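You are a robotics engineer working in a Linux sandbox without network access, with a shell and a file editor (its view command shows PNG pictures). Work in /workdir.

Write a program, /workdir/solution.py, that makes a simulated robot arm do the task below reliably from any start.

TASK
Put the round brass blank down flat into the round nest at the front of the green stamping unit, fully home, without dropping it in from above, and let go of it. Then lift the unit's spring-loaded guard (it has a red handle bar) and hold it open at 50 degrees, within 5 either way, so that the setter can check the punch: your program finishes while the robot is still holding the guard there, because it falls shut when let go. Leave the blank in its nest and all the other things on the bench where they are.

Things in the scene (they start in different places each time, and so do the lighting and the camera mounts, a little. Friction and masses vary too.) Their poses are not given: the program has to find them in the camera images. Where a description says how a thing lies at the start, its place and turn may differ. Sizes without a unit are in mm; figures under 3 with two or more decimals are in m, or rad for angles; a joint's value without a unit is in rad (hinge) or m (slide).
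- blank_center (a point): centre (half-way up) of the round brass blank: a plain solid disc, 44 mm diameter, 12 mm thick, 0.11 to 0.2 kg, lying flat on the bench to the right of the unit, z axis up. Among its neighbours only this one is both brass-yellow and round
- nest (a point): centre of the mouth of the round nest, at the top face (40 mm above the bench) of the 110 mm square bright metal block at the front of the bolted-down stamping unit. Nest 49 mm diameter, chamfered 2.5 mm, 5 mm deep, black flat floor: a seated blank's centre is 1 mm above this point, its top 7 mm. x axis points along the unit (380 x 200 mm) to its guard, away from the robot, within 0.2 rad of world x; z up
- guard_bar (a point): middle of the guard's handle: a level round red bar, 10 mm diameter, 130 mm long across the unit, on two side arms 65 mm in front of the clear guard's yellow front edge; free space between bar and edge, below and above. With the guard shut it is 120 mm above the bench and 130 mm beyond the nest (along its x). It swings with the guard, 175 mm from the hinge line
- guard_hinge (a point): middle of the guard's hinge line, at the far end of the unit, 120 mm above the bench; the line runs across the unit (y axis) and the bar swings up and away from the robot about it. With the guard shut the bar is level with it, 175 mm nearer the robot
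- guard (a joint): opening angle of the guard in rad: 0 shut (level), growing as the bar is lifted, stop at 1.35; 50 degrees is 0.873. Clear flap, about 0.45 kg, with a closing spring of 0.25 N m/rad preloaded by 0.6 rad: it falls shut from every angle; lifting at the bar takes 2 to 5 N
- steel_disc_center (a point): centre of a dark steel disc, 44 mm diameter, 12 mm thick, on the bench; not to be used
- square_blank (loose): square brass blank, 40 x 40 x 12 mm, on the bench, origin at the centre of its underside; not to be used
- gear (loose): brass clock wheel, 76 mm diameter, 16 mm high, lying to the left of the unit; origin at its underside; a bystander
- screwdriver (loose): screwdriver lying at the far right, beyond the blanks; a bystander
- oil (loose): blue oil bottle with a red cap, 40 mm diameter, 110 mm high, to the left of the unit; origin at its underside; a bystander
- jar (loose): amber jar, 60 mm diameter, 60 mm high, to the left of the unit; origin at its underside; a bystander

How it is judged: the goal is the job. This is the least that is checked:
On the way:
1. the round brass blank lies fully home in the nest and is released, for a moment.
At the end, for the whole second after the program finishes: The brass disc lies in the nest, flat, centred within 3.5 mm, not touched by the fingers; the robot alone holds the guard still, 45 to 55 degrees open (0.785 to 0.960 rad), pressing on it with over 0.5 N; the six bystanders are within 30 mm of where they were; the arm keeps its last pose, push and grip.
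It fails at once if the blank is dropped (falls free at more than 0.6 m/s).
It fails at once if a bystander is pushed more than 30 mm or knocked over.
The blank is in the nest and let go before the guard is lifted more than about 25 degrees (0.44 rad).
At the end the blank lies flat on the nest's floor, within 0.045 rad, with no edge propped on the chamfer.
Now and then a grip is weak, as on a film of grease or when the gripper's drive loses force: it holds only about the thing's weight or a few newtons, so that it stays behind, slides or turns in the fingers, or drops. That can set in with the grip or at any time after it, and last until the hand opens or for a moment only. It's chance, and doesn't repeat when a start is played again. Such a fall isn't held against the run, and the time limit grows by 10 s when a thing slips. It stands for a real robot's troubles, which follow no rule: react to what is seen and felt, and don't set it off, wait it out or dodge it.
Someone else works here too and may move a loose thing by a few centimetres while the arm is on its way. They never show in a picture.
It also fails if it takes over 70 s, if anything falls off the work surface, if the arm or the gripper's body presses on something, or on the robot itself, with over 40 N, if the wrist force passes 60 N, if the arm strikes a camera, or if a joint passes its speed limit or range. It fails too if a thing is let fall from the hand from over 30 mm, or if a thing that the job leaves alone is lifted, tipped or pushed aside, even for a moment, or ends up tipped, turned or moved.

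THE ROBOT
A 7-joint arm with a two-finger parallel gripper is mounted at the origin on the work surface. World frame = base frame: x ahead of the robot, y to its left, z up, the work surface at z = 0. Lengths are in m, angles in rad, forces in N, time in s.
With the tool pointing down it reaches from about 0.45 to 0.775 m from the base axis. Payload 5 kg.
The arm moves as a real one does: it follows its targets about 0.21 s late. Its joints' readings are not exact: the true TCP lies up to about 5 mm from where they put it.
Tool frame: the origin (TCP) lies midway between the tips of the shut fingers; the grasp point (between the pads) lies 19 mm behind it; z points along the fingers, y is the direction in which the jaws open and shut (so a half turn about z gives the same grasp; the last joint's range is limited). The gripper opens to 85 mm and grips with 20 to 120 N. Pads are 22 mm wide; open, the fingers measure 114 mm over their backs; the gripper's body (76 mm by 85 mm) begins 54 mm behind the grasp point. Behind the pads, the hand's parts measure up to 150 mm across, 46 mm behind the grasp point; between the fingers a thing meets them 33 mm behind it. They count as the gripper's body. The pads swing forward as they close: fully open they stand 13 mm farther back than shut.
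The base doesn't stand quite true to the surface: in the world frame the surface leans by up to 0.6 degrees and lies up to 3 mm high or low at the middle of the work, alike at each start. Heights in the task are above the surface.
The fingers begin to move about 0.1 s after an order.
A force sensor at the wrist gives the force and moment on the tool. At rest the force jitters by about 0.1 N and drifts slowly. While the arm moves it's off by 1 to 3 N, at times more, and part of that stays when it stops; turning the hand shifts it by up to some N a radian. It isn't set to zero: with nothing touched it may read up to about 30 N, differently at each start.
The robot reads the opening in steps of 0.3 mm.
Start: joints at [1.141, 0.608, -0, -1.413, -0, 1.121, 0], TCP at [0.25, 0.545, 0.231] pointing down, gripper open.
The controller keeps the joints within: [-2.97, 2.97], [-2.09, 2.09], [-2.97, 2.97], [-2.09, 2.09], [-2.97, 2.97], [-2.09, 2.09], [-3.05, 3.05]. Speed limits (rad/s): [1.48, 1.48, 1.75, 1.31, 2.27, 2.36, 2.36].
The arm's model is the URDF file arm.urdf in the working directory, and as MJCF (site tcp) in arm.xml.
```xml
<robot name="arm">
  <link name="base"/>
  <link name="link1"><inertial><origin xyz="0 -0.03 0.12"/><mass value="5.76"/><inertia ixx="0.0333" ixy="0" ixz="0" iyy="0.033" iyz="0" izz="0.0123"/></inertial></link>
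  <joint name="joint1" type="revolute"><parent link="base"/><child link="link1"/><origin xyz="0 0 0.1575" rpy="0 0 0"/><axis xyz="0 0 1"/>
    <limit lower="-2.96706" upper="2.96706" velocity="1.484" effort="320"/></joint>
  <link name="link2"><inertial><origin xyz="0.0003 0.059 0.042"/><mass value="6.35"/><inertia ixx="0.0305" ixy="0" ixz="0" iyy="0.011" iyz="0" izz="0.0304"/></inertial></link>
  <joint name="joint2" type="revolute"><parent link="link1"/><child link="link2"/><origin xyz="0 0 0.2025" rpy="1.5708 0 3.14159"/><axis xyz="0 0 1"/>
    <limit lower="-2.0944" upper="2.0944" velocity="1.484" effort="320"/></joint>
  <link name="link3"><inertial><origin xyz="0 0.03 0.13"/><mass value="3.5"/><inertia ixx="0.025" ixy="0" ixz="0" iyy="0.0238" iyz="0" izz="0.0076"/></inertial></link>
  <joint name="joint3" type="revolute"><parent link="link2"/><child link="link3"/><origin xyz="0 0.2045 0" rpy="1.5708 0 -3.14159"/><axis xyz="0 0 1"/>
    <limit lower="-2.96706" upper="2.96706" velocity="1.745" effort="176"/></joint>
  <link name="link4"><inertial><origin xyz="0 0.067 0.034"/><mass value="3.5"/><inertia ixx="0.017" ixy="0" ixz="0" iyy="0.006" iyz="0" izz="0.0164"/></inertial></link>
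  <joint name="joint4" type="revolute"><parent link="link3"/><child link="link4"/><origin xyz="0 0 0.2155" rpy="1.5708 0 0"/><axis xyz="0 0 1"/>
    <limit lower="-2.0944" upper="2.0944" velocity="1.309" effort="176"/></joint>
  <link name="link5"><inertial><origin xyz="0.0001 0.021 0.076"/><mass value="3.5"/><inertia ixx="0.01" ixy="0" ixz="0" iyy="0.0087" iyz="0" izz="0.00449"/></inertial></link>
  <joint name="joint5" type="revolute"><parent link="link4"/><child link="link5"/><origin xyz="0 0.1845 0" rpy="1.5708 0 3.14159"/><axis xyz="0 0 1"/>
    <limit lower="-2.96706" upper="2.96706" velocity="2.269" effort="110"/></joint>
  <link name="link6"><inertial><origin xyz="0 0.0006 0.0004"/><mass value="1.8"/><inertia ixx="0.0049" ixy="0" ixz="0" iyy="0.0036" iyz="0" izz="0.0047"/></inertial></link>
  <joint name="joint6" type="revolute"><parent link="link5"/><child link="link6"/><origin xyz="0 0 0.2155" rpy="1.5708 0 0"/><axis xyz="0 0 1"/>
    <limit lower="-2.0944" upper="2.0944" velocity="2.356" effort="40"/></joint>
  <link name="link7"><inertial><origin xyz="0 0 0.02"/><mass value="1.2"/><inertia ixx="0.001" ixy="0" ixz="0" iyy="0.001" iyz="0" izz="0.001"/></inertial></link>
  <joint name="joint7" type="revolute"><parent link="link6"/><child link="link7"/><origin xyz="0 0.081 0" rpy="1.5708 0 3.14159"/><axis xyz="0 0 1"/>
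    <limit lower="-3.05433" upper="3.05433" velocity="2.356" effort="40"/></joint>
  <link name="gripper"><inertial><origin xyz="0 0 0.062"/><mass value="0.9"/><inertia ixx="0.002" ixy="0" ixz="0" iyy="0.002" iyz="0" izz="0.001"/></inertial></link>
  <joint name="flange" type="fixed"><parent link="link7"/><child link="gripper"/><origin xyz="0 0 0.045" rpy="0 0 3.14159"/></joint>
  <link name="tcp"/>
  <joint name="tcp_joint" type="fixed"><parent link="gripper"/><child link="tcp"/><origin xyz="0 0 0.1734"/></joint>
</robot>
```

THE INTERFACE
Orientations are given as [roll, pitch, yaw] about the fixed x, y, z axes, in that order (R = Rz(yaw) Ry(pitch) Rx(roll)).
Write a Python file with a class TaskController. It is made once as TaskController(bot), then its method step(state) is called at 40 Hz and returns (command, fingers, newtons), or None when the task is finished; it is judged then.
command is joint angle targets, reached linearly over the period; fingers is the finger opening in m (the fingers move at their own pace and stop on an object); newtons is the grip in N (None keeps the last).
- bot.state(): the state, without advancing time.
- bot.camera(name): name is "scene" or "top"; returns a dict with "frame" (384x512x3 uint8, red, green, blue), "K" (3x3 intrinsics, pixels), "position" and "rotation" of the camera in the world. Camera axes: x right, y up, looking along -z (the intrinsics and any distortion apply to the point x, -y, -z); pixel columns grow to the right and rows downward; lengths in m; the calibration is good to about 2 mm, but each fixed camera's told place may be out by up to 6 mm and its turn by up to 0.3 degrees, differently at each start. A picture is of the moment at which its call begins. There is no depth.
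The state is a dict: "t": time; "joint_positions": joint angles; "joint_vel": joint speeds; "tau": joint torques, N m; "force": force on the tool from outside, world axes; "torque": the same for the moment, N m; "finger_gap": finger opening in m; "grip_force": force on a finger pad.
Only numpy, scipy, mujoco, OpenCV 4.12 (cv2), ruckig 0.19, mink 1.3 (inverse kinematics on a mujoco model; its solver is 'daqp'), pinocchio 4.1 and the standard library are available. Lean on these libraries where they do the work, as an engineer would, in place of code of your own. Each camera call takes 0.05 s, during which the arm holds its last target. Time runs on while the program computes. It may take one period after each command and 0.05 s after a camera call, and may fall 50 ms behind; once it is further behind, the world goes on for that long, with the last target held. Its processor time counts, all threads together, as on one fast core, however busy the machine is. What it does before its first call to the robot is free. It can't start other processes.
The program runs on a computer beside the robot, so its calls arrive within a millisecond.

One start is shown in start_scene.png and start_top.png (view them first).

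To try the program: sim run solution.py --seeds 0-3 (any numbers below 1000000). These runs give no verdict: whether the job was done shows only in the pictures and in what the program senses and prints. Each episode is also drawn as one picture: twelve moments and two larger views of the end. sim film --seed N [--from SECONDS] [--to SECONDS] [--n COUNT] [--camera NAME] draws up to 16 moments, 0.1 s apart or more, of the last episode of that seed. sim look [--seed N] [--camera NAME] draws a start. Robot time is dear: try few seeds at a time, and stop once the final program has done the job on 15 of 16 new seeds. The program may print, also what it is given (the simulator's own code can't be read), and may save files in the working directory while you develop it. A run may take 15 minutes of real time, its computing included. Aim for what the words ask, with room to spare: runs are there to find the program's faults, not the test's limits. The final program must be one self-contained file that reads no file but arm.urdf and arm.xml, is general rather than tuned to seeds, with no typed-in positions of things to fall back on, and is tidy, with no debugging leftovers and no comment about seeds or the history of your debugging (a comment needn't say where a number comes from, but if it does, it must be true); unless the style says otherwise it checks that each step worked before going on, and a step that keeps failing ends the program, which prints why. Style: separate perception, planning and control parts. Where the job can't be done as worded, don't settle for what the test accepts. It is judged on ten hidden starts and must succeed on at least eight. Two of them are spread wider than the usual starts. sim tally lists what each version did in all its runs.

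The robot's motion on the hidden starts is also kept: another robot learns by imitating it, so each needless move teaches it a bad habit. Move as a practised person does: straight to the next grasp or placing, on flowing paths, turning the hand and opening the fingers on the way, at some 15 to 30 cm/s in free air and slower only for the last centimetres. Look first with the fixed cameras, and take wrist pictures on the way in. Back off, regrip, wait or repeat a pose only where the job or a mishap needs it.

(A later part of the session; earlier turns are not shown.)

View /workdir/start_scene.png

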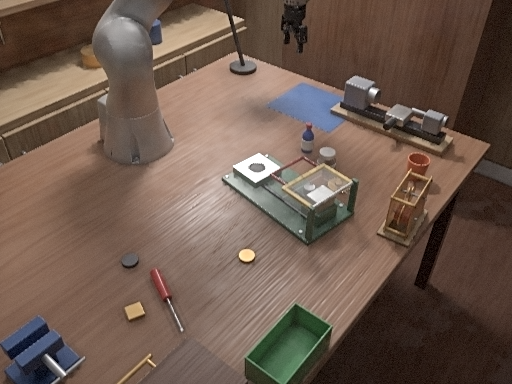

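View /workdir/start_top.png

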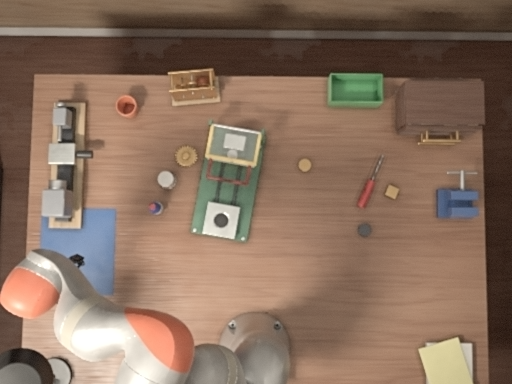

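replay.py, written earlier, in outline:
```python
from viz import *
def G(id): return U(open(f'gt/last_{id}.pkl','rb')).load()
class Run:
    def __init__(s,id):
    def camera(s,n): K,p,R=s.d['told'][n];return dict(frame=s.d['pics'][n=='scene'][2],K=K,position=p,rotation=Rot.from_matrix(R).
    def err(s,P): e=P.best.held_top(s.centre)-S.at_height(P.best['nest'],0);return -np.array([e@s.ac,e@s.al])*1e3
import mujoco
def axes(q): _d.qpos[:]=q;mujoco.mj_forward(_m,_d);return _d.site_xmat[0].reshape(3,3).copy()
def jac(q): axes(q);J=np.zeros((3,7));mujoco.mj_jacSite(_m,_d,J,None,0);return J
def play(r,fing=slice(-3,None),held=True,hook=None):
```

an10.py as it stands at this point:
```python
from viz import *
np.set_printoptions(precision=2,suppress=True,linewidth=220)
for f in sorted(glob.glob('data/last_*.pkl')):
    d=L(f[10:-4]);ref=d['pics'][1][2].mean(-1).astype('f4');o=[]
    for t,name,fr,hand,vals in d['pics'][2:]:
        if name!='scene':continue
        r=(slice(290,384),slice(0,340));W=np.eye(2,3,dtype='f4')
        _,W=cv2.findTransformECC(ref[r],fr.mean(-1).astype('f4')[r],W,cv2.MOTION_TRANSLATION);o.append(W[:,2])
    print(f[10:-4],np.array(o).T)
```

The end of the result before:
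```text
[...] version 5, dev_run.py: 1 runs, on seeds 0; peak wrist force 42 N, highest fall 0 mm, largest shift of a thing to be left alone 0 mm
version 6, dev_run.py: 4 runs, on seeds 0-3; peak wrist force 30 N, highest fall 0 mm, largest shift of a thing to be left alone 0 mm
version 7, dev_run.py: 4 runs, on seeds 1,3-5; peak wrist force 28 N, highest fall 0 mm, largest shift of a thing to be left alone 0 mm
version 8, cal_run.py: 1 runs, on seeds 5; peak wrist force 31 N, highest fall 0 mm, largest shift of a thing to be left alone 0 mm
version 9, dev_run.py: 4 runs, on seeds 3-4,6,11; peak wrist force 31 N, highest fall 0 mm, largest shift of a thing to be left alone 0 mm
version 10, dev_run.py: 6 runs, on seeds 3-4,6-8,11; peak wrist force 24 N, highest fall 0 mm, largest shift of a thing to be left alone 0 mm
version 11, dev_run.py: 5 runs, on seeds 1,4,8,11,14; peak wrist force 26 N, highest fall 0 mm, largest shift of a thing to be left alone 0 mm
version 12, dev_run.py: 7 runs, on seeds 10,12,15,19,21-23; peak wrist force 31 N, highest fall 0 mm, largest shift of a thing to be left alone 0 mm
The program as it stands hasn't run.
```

```bash
cd /workdir && sed -n '/^class Arm/,/def comply/p' solution.py; cat bundle.py; cat viz.py; time python replay.py
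```

```text
class Arm:
    """Turns poses into joint targets, and readings into what the hand feels."""

    def __init__(self):
        model = mujoco.MjModel.from_xml_path("arm.xml")
        self.ordered, self.measured = mink.Configuration(model), mink.Configuration(model)
        self.reach = mink.FrameTask("tcp", "site", position_cost=50.0, orientation_cost=1.0)
        self.elbow_up = mink.PostureTask(model, cost=[0, 0, 1, 0, 0, 0, 0])
        self.elbow_up.set_target(np.zeros(model.nq))
        self.limits = [mink.ConfigurationLimit(model, min_distance_from_limits=0.008)]
        self.state = self.hand = self.pose = self.move = self.free_force = None
        self.opening, self.grip = 0.085, BLANK_GRIP
        self.drift, self.give = np.zeros(3), np.zeros(3)

    def sense(self, state):
        self.state = state
        self.measured.update(state["joint_positions"])
        tcp = self.measured.get_transform_frame_to_world("tcp", "site")
        self.hand = Hand(tcp.translation().copy(), tcp.rotation().as_matrix(), state["finger_gap"])
        if self.pose is None:
            self.ordered.update(state["joint_positions"])
            jaws = self.hand.axes[:, 1]
            self.pose = upright(self.hand.position, np.arctan2(jaws[1], jaws[0]))
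            self.free_force = state["force"].copy()
        # Follows the sensor's offset and drift, but is too slow to follow a contact.
        self.free_force += np.clip(0.3 * self.contact, -0.2, 0.2)

    @property
    def contact(self):
        """Force of a contact that has just begun."""
        return self.state["force"] - self.free_force

    @property
    def lag(self):
        return np.linalg.norm(self.pose[:3] + self.give - self.hand.position)

    @property
    def still(self):
        return np.abs(self.state["joint_vel"]).max() < 0.015

    def easy_heading(self, heading, position):
        """Of the equivalent headings, the one that keeps the last joint nearest its middle."""
        return nearest_heading(heading, np.arctan2(position[1], position[0]) - 0.65 * np.pi)

    def start(self, route):
        self.move = Move(route)

    def advance(self):
        if self.move:
            self.pose = self.move.advance()

    def stop(self, lead=0.0, back_off=0.0):
        """Drop the move, keeping only a share of the lead that the target has over the hand."""
        self.move = None
        self.pose[:3] += (1 - lead) * (self.hand.position - self.give - self.pose[:3]) + back_off

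    def comply(self, unloaded, stiff_along):
from viz import *
import mujoco
from scipy.optimize import least_squares
np.set_printoptions(precision=2,suppress=True,linewidth=220)
m=mujoco.MjModel.from_xml_path('arm.xml');md=mujoco.MjData(m)
def jac(q):
    md.qpos[:]=q;mujoco.mj_forward(m,md);J=np.zeros((3,7));mujoco.mj_jacSite(m,md,J,None,0);return J
runs=[]
for f in sorted(glob.glob('data/last_*.pkl')):
    d=L(f[10:-4]);est=S.Estimate(d['values']);T={round(l['t'],3):l for l in d['ticks']};obs=[]
    for t,name,fr,hand,vals in d['pics'][2:-1]:
        if name!='scene' or hand.gap<.05: continue
        v=S.View(name,fr,est.camera(name,d['told'][name]));tcp=est.tcp(hand)
        s=S.fit_fingers(v,d['backdrop'],tcp,hand)
        if s is None or np.abs(s.pixel-v.pixel(tcp)).max()>2.5: continue
        l=T[round(t,3)];J=jac(l['joint_positions']);obs.append((hand.position,J,J@l['joint_vel'],s.pixel,s.doubt,t,hand.axes))
    class Bot:
        def camera(s,n): k=n=='scene';K,p,R=d['told'][n];return dict(frame=d['pics'][k][2],K=K,position=p,rotation=Rot.from_matrix(R).as_euler('xyz'))
    P=S.Perception(Bot());rec=[];ti=P.take_in
    def ti2(v,po,seen): rec.append((v.name,seen));return ti(v,po,seen)
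    P.take_in=ti2;P.survey();runs.append((f[10:-4],d['told'],obs,rec,np.r_[P.best['nest'],P.best['blank']]))
def solve(use,verbose=False):
    sig=np.r_[[.003*('q' in use)]*7,[.003*('c' in use)]*2,.02*('t' in use),.1*('k' in use),.003*('f' in use),[.003*('x' in use)]*2,.003*('z' in use)]+1e-9;G=len(sig)
    def res(x,split=False):
        g=x[:G]*sig;out=[x[:G]];det=[]
        for i,(id,told,obs,rec,nb) in enumerate(runs):
            y=x[G+16*i:G+16*i+16];e=S.Estimate(np.r_[y[:12]*.003,np.zeros(12)]);out.append(y[:12]);M={n:e.camera(n,told[n]) for n in told};K=told['scene'][0]
            def pr(n,p):
                u=S.project(M[n],p)
                if n=='scene': w=(u-K[:2,2])/K[0,0];u=u+K[0,0]*w*g[10]*(w@w)
                return u
            p=nb+y[12:]*.001
            for (n,s),pt in zip(rec,[[*p[:2],.04]]*2+[[*p[2:],.012]]*2): out.append((pr(n,np.array(pt))-s.pixel)/s.doubt)
            for pos,J,vel,px,db,t,ax in obs:
                dq=J@g[:7];w=pos+np.r_[dq[:2]+g[7:9]+(ax[:,:2]@g[12:14])[:2],g[11]-S.SURFACE@[*pos[:2],1]+g[14]*pos[2]/.15]+vel*g[9];r=px-pr('scene',w);out.append(r/db);det.append((id,round(t,1),pos*1e3,vel*1e3,r))
        return (g,det) if split else np.concatenate(out)
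    r=least_squares(res,np.zeros(G+16*len(runs)),loss='soft_l1',f_scale=2,max_nfev=12);g,det=res(r.x,True)
    print(use,'cost %.1f'%r.cost,'rms',np.sqrt(np.mean([k[-1]**2 for k in det],0)),g*1e3)
    if verbose:
        for k in det: print(*k)
for u in('','q','qc','qct','qck','qcf','qcx','qcz'): solve(u)
solve('qctkfxz',True)
import sys,glob
from dev import *
import solution as S
sys.modules['__main__'].Hand=S.Hand
class U(pickle.Unpickler):
    def find_class(s,m,n): return getattr(S,n) if n=='Hand' else super().find_class(m,n)
def L(id): return U(open(f'data/last_{id}.pkl','rb')).load()
def crops(d,Z=6):
    ims=[];est=S.Estimate(d['values'])
    for t,name,fr,hand,vals in d['pics'][2:]:
        v=S.View(name,fr,est.camera(name,d['told'][name]));tcp=est.tcp(hand);u0,v0=(v.pixel(tcp)-[26,28]).astype(int)
        im=cv2.resize(cv2.copyMakeBorder(fr,60,60,60,60,0)[v0+60:v0+108,u0+60:u0+112,::-1],None,fx=Z,fy=Z,interpolation=cv2.INTER_CUBIC)
        def dr(o,c): cv2.polylines(im,[((S.hull(o)-[u0,v0]+.5)*Z).astype('i4')],True,c,1)
        held=.037<hand.gap<.046;b,f=S.finger_outlines(v,tcp,hand.axes,.044 if held else hand.gap)
        for o in b+f: dr(o,(0,255,0))
        for o in S.upper_hand_outlines(v,tcp,hand.axes,hand.gap): dr(o,(255,100,0))
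        if held: dr(S.blank_outlines(v,est.held_top(hand))[1],(0,0,255))
        dr(v.pixel(S.circle(S.at_height(est['nest'],.04),.027)),(255,0,255))
        cv2.putText(im,'%.1f'%t,(3,14),0,.5,(255,255,255));ims.append(im)
    return ims
if __name__=='__main__':
    ims=[]
    for id in sys.argv[1:]:
        c=crops(L(id));ims+=c+[0*c[0]]*(-len(c)%7)
    cv2.imwrite('/tmp/n.png',grid(ims,7))
['369901', '371207', '374831', '374848', '381736', '386228', '391552', '396501', '401166', '404063']
as run 
 across [-0.5 -0.9 -0.2 -0.2  0.7 -0.4 -0.5  1.   0.9  0.5] 
 along  [ 1.6  0.8  0.  -0.2 -0.6 -2.5  3.1 -3.1  4.9 -0.3] rms [0.65, 2.31] mean [0.  0.4]
no held 
 across [ 1.6  0.8 -0.2 -1.1  1.5 -3.4 -1.1 -1.7  4.1  1.5] 
 along  [ 2.3  1.2  0.5  2.2 -0.1  2.5  3.3  2.8  1.9  1. ] rms [2.03, 2.04] mean [0.2 1.8]
all fingers 
 across [-0.5 -1.  -0.3 -0.4  0.8  0.2 -0.8  1.   0.7  0.6] 
 along  [ 1.6  1.   0.2  0.2 -0.6 -1.7  3.  -2.4  4.7 -0.1] rms [0.68, 2.1] mean [0.  0.6]
all fingers, no held 
 across [ 0.9 -0.5 -0.4 -1.7  0.9 -5.  -1.4 -2.4  3.9  1. ] 
 along  [ 2.3  1.7  0.9  2.9 -0.4  2.6  2.6  2.4  3.1  1.4] rms [2.33, 2.2] mean [-0.5  1.9]

real	0m19.149s
user	0m18.891s
sys	0m0.455s
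```

```bash
cd /workdir && cat > an10.py <<'E'
from replay import *
for id in IDS+['383151','404554']:
    d=G(id);T=d['ticks'];tt=np.array([k['t'] for k in T]);W=np.array([np.r_[k['force'],k['torque']] for k in T])
    c=d['centre'].position if 'centre' in d else None
    print(id)
    for tc in d['touch']:
        i=np.argmin(abs(tt-tc));base=W[i-14:i-8].mean(0);ax=axes(T[i]['joint_positions']);ac=ax[:,1]*np.sign(ax[0,1]);al=ax[:,0]*np.sign(ax[0,0])
        e=None if c is None else np.array([(T[i]['tcp']-c)@ac,(T[i]['tcp']-c)@al])*1e3
        s=''
        for j in (i,i+2,i+4):
            D=W[j]-base;F,M=D[:3],D[3:]
            s+=' | F %s M %s'%(np.array([F@ac,F@al,F[2]]),np.round([np.cross([0,0,1],M)@ac*1e3,np.cross([0,0,1],M)@al*1e3]))
        print('  t %.1f z %.1f err'%(tc,T[i]['tcp'][2]*1e3),e,s)
E
python an10.py
```

```text
369901
  t 9.5 z 40.3 err [-0.5  1.6]  | F [-1.9 -0.9 14.1] M [-463. -219.] | F [-4.5 -2.3 27.3] M [-1040.  -502.] | F [-4.3 -2.1 23.1] M [-971. -468.]
371207
  t 9.0 z 40.5 err [-0.9  0.8]  | F [-1.7 -0.6  9.3] M [-242. -122.] | F [-3.4 -1.7 21.8] M [-685. -326.] | F [-2.6 -1.1 16.9] M [-527. -250.]
374831
  t 8.2 z 40.6 err None  | F [-1.1 -1.2 12.6] M [-372. -209.] | F [-3.7 -3.  28.4] M [-913. -568.] | F [-3.5 -2.6 24.2] M [-862. -526.]
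374848
  t 7.7 z 40.6 err None  | F [-1.1 -0.5  8.2] M [-228. -115.] | F [-3.8 -1.9 23.5] M [-844. -403.] | F [-2.5 -1.4 18.7] M [-605. -299.]
381736
  t 8.8 z 40.3 err [ 0.7 -0.6]  | F [-1.1 -0.6  5.4] M [-186.  -55.] | F [-1.2 -0.4  6.3] M [-270.   -7.] | F [-0.6  0.2  3.1] M [-133.   44.]
386228
  t 10.2 z 39.9 err None  | F [-2.  -0.7 14.9] M [-457. -154.] | F [-4.7 -1.3 29.8] M [-1070.  -395.] | F [-4.3 -1.5 25.5] M [-998. -371.]
391552
  t 7.9 z 44.3 err None  | F [ 0.5 -1.7  4.8] M [  39. -310.] | F [ 0.7 -2.6  5.8] M [  83. -430.] | F [ 0.4 -2.3  5.7] M [  58. -330.]
  t 9.7 z 40.5 err None  | F [-1.7 -0.4 10. ] M [-299. -143.] | F [-4.4 -1.7 23.6] M [-889. -408.] | F [-3.  -1.  18.8] M [-653. -310.]
396501
  t 8.4 z 44.7 err [ 1. -3.]  | F [-0.7  1.   4. ] M [-68. 150.] | F [-1.4  2.3  4.7] M [-283.  424.] | F [-1.6  1.9  4.2] M [-307.  336.]
  t 10.3 z 40.5 err [2.1 1. ]  | F [-2.2 -0.8 11.7] M [-341. -261.] | F [-4.5 -2.5 25.2] M [-873. -648.] | F [-4.3 -2.3 20.7] M [-801. -598.]
401166
  t 9.8 z 44.7 err [0.9 4.9]  | F [-0.5 -0.7  4.7] M [ -4. -89.] | F [-0.7 -1.7  6.9] M [ -70. -284.] | F [-0.9 -1.5  6.4] M [ -76. -193.]
  t 11.0 z 45.1 err [0.5 8.5]  | F [-0.3 -0.9  3.6] M [ 13. -89.] | F [-0.9 -1.9  8.9] M [ -88. -312.] | F [-1.  -1.3  8.1] M [-134. -212.]
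  t 13.1 z 40.1 err [1.2 1.4]  | F [-2.3 -0.9 11.2] M [-356. -157.] | F [-5.2 -2.1 24.8] M [-947. -420.] | F [-4.  -1.4 20.2] M [-707. -321.]
404063
  t 9.3 z 40.4 err None  | F [-0.9 -0.1  5.5] M [-99. -30.] | F [-4.1 -1.4 22.7] M [-765. -329.] | F [-3.7 -1.2 18.7] M [-720. -303.]
383151
  t 8.6 z 44.3 err [-1.6  4.1]  | F [-0.1 -1.3  4.2] M [ -68. -141.] | F [-0.  -1.6  5.6] M [ -67. -235.] | F [-0.  -1.4  5.4] M [ -65. -160.]
  t 9.8 z 44.7 err [-0.4  7.4]  | F [-0.4 -0.8  4.4] M [ -36. -120.] | F [-0.6 -1.8  7.5] M [-102. -274.] | F [-0.8 -1.4  7.1] M [-132. -197.]
  t 11.1 z 45.0 err [-5.   6.9]  | F [-0.9 -1.3  8.5] M [-284. -228.] | F [-1.9 -2.3 17.4] M [-708. -402.] | F [-2.1 -1.5 15.9] M [-718. -311.]
  t 12.6 z 44.4 err [2.5 3.4]  | F [-1.9 -1.7  4.4] M [-313. -217.] | F [-2.2 -2.1  5.5] M [-400. -332.] | F [-1.6 -1.9 -0.7] M [-329. -339.]
  t 14.1 z 45.0 err [-2.1 11.4]  | F [-0.2 -1.   7. ] M [-140. -212.] | F [-0.6 -2.2 14.3] M [-387. -395.] | F [-1.  -1.5 12.7] M [-410. -273.]
  t 15.5 z 45.0 err [-4.2  1.5]  | F [-0.3 -0.   8.2] M [-316.   54.] | F [-1.6  0.2 17. ] M [-729.   40.] | F [-1.7  0.1 15.4] M [-730.   27.]
  t 16.9 z 45.2 err [3.3 8.7]  | F [-0.6 -0.2  4.8] M [ -7. -75.] | F [-1.4 -0.7 11.4] M [ -26. -125.] | F [-1.4 -0.1 10.5] M [-68. -51.]
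  t 20.5 z 44.4 err [-1.   5.5]  | F [-0.1 -1.1  5. ] M [-116. -105.] | F [-0.1 -1.9  7.8] M [-177. -273.] | F [-0.5 -1.5  7.2] M [-199. -183.]
  t 21.8 z 44.7 err [-1.4  9.3]  | F [-0.6 -0.8  6.1] M [-145. -159.] | F [-0.8 -2.  12.5] M [-315. -299.] | F [-1.1 -1.3 11.2] M [-342. -181.]
  t 23.9 z 39.8 err [-1.1  1.8]  | F [-1.5 -0.4 12.8] M [-434.  -42.] | F [-4.5 -0.9 27.8] M [-1103.  -123.] | F [-4.2 -0.8 23.4] M [-1038.  -115.]
404554
  t 8.6 z 38.4 err [  1.2 -14. ]  | F [-0.5 -0.1  5.8] M [-86. -51.] | F [-0.4 -0.7 17.1] M [-205.  -74.] | F [ 0.4 -0.4  9.9] M [-78. -47.]
```

```bash
cd /workdir && cat > an11.py <<'E'
from replay import *
# cache the sightings, then re-run only the filter
class Rec: pass
C=[]
for r in RUNS:
    P=S.Perception(r);log=[];ti=P.take_in;asg=P.belief.assign;up=P.belief.update
    def ti2(v,po,seen,P=P,log=log,ti=ti):
        n=sys._getframe(1).f_code.co_name
        if seen is not None: log.append(('see',n,v.name,po,seen))
        return ti(v,po,seen)
    def asg2(n,m,no,log=log,asg=asg): log.append(('assign',n,m,no));asg(n,m,no)
    P.take_in=ti2;P.belief.assign=asg2;P.survey()
    for k,(t,n,fr,h,_) in enumerate(r.pre):
        v=P.view(n,fr);P.find_blank(v,h,P.blank,.08)
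        if k>=len(r.pre)-3: P.sight_fingers(v,h)
    P.blank_gripped(r.grasp)
    for t,n,fr,h,_ in r.held: P.sight_held_blank(P.view(n,fr),h)
    C.append((r,P,log))
A=S.Estimate.PARTS;base=dict(S.Estimate.SPREAD)
def run(c,mean=np.zeros(4),vh=0,vf=0,sp=(.002,.004),truth=False,hh=0):
    r,P0,log=c;P=S.Perception(r);P.told=P0.told;B=P.belief;i=[12,13,15,16];B.best.values[i]=mean;B.covariance[i,i]=np.repeat(sp,2)**2
    for e in log:
        if e[0]=='assign': B.assign(*e[1:])
        else:
            _,n,cam,po,s=e;db=np.hypot(s.doubt,[hh,vh] if 'held' in n else [0,vf] if 'fing' in n else 0)
            B.update(lambda g:S.project(g.camera(cam,P.told[cam]),po(g)),s.pixel,db)
    if truth: B.update(lambda g:g.held_top(r.centre)[:2]-g['nest'],np.zeros(2),[.0003]*2,gate=99)
    return P
def sh(name,**k):
    Ps=[run(c,**k) for c in C];E=np.array([c[0].err(P) for c,P in zip(C,Ps)]);sd=np.sqrt([[c[0].ac[:2]@P.aim_spread(c[0].centre)@c[0].ac[:2],c[0].al[:2]@P.aim_spread(c[0].centre)@c[0].al[:2]] for c,P in zip(C,Ps)]).mean(0)*1e3
    print(name,'\n  across',E[:,0],' along ',E[:,1],'rms',np.sqrt((E**2).mean(0)).round(2).tolist(),'mean',E.mean(0),'claimed',sd)
if __name__=='__main__':
    sh('as run')
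    for vh in(.7,1.5,9): sh('vh %g'%vh,vh=vh,vf=.7)
    m=np.zeros(4)
    for it in range(8):
        V=np.array([run(c,m,9,.7,truth=True).best.values for c in C]);m=m+1.7*(V[:,[12,13,15,16]].mean(0)-m)
    print('mean',m*1e3,'sd',V[:,[12,13,15,16]].std(0)*1e3,'cam means',V[:,:12].mean(0)*1e3,'sd',V[:,:12].std(0)*1e3)
    for vh in(.7,1.5,9):
        sh('m vh %g'%vh,mean=m,vh=vh,vf=.7);sh('m tight vh %g'%vh,mean=m,vh=vh,vf=.7,sp=(.001,.002))
    for r,P,_ in C: print(r.id,P.best['nest']*1e3,P.best['blank']*1e3,P.told['scene'][1],r.al,r.grasp.axes[:,0])
E
python an11.py
```

```text
as run 
  across [-0.5 -0.9 -0.2 -0.2  0.7 -0.4 -0.5  1.   0.9  0.5]  along  [ 1.6  0.8  0.  -0.2 -0.6 -2.5  3.1 -3.1  4.9 -0.3] rms [0.65, 2.31] mean [0.  0.4] claimed [1.  1.4]
vh 0.7 
  across [-0.5 -0.9 -0.2 -0.2  0.7 -0.3 -0.5  1.1  0.8  0.6]  along  [ 2.1  1.1  0.3  1.1 -0.2 -0.7  3.3 -0.4  3.7  0.2] rms [0.65, 1.79] mean [0.1 1. ] claimed [1.  1.8]
vh 1.5 
  across [-0.5 -0.9 -0.2 -0.1  0.7 -0.1 -0.5  1.2  0.7  0.6]  along  [ 2.3  1.3  0.5  1.8 -0.1  0.6  3.3  1.3  2.7  0.6] rms [0.65, 1.76] mean [0.1 1.4] claimed [1. 2.]
vh 9 
  across [-0.5 -0.9 -0.2 -0.1  0.7 -0.1 -0.5  1.2  0.7  0.6]  along  [2.4 1.3 0.5 2.1 0.  1.5 3.4 2.1 2.  0.8] rms [0.65, 1.87] mean [0.1 1.6] claimed [1.  2.1]
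mean [-1.5 -1.6 -2.5 -4.1] sd [1.3 0.7 0.8 0.6] cam means [ 0.1 -0.8  0.3  0.3 -1.4  0.9 -0.6  0.1  0.3  0.4 -0.1  0.2] sd [1.1 0.8 0.6 2.  1.5 0.6 1.2 0.9 1.2 2.  1.8 1.4]
m vh 0.7 
  across [-0.6 -1.  -0.3 -0.2  0.6 -0.3 -0.5  1.1  0.8  0.4]  along  [ 1.1  0.3 -0.4  0.3 -1.1 -1.9  2.3 -1.4  2.6 -0.6] rms [0.66, 1.43] mean [-0.   0.1] claimed [1.  1.8]
m tight vh 0.7 
  across [-0.4 -0.9 -0.5 -0.2  0.9 -0.3 -0.6  0.6  0.8  0.5]  along  [ 1.3  0.  -0.6  0.3 -1.1 -0.8  2.3 -1.   1.2 -0.5] rms [0.62, 1.11] mean [-0.   0.1] claimed [0.9 1.5]
m vh 1.5 
  across [-0.6 -1.  -0.3 -0.2  0.6 -0.2 -0.5  1.2  0.7  0.5]  along  [ 1.   0.3 -0.3  0.9 -1.2 -1.   2.2 -0.1  1.  -0.5] rms [0.65, 1.02] mean [0.  0.2] claimed [1. 2.]
m tight vh 1.5 
  across [-0.4 -0.9 -0.5 -0.2  0.9 -0.2 -0.6  0.6  0.7  0.5]  along  [ 1.3 -0.  -0.6  0.8 -1.1 -0.   2.3 -0.1 -0.2 -0.4] rms [0.62, 0.97] mean [-0.   0.2] claimed [0.9 1.6]
m vh 9 
  across [-0.6 -1.  -0.3 -0.2  0.6 -0.1 -0.5  1.2  0.6  0.5]  along  [ 1.   0.2 -0.3  1.2 -1.2 -0.5  2.1  0.7 -0.  -0.5] rms [0.65, 0.97] mean [0.  0.3] claimed [1.  2.1]
m tight vh 9 
  across [-0.4 -0.9 -0.5 -0.2  0.9 -0.2 -0.6  0.6  0.7  0.5]  along  [ 1.3 -0.1 -0.6  1.1 -1.1  0.4  2.2  0.4 -0.9 -0.4] rms [0.61, 1.04] mean [-0.   0.2] claimed [0.9 1.7]
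369901 [454.2  86.5] [ 584.2 -380.8] [ 1.2 -0.9  1. ] [ 0.6 -0.8 -0. ] [ 0.8 -0.6  0. ]
371207 [480.5  96.5] [ 624.8 -293.2] [ 1.2 -0.9  1. ] [ 0.6 -0.8 -0. ] [ 0.7 -0.7  0. ]
374831 [420.5  41.1] [ 510.3 -248. ] [ 1.2 -0.9  1. ] [ 0.7 -0.8 -0. ] [ 0.7 -0.7 -0. ]
374848 [439.5 117.7] [ 453.4 -149.4] [ 1.2 -0.9  1. ] [ 0.6 -0.8 -0. ] [ 0.7 -0.7 -0. ]
381736 [449.6  32.5] [ 498.3 -326.1] [ 1.2 -0.9  1. ] [ 0.6 -0.8 -0. ] [ 0.8 -0.6  0. ]
386228 [403.  131.2] [ 392.7 -464.5] [ 1.2 -0.9  1. ] [ 0.6 -0.8 -0. ] [ 0.9 -0.4  0. ]
391552 [459.4 104.5] [ 364.6 -227. ] [ 1.2 -0.9  1. ] [ 0.6 -0.8 -0. ] [ 0.8 -0.6 -0. ]
396501 [466.7  49.7] [ 409.7 -353.1] [ 1.2 -0.9  1. ] [ 0.6 -0.8 -0. ] [ 0.8 -0.5 -0. ]
401166 [466.1 121.3] [ 466.2 -509.6] [ 1.2 -0.9  1. ] [ 0.6 -0.8 -0. ] [ 0.9 -0.4  0. ]
404063 [423.3 114.9] [ 616.8 -339.3] [ 1.2 -0.9  1. ] [ 0.6 -0.8 -0. ] [ 0.7 -0.7  0. ]
```

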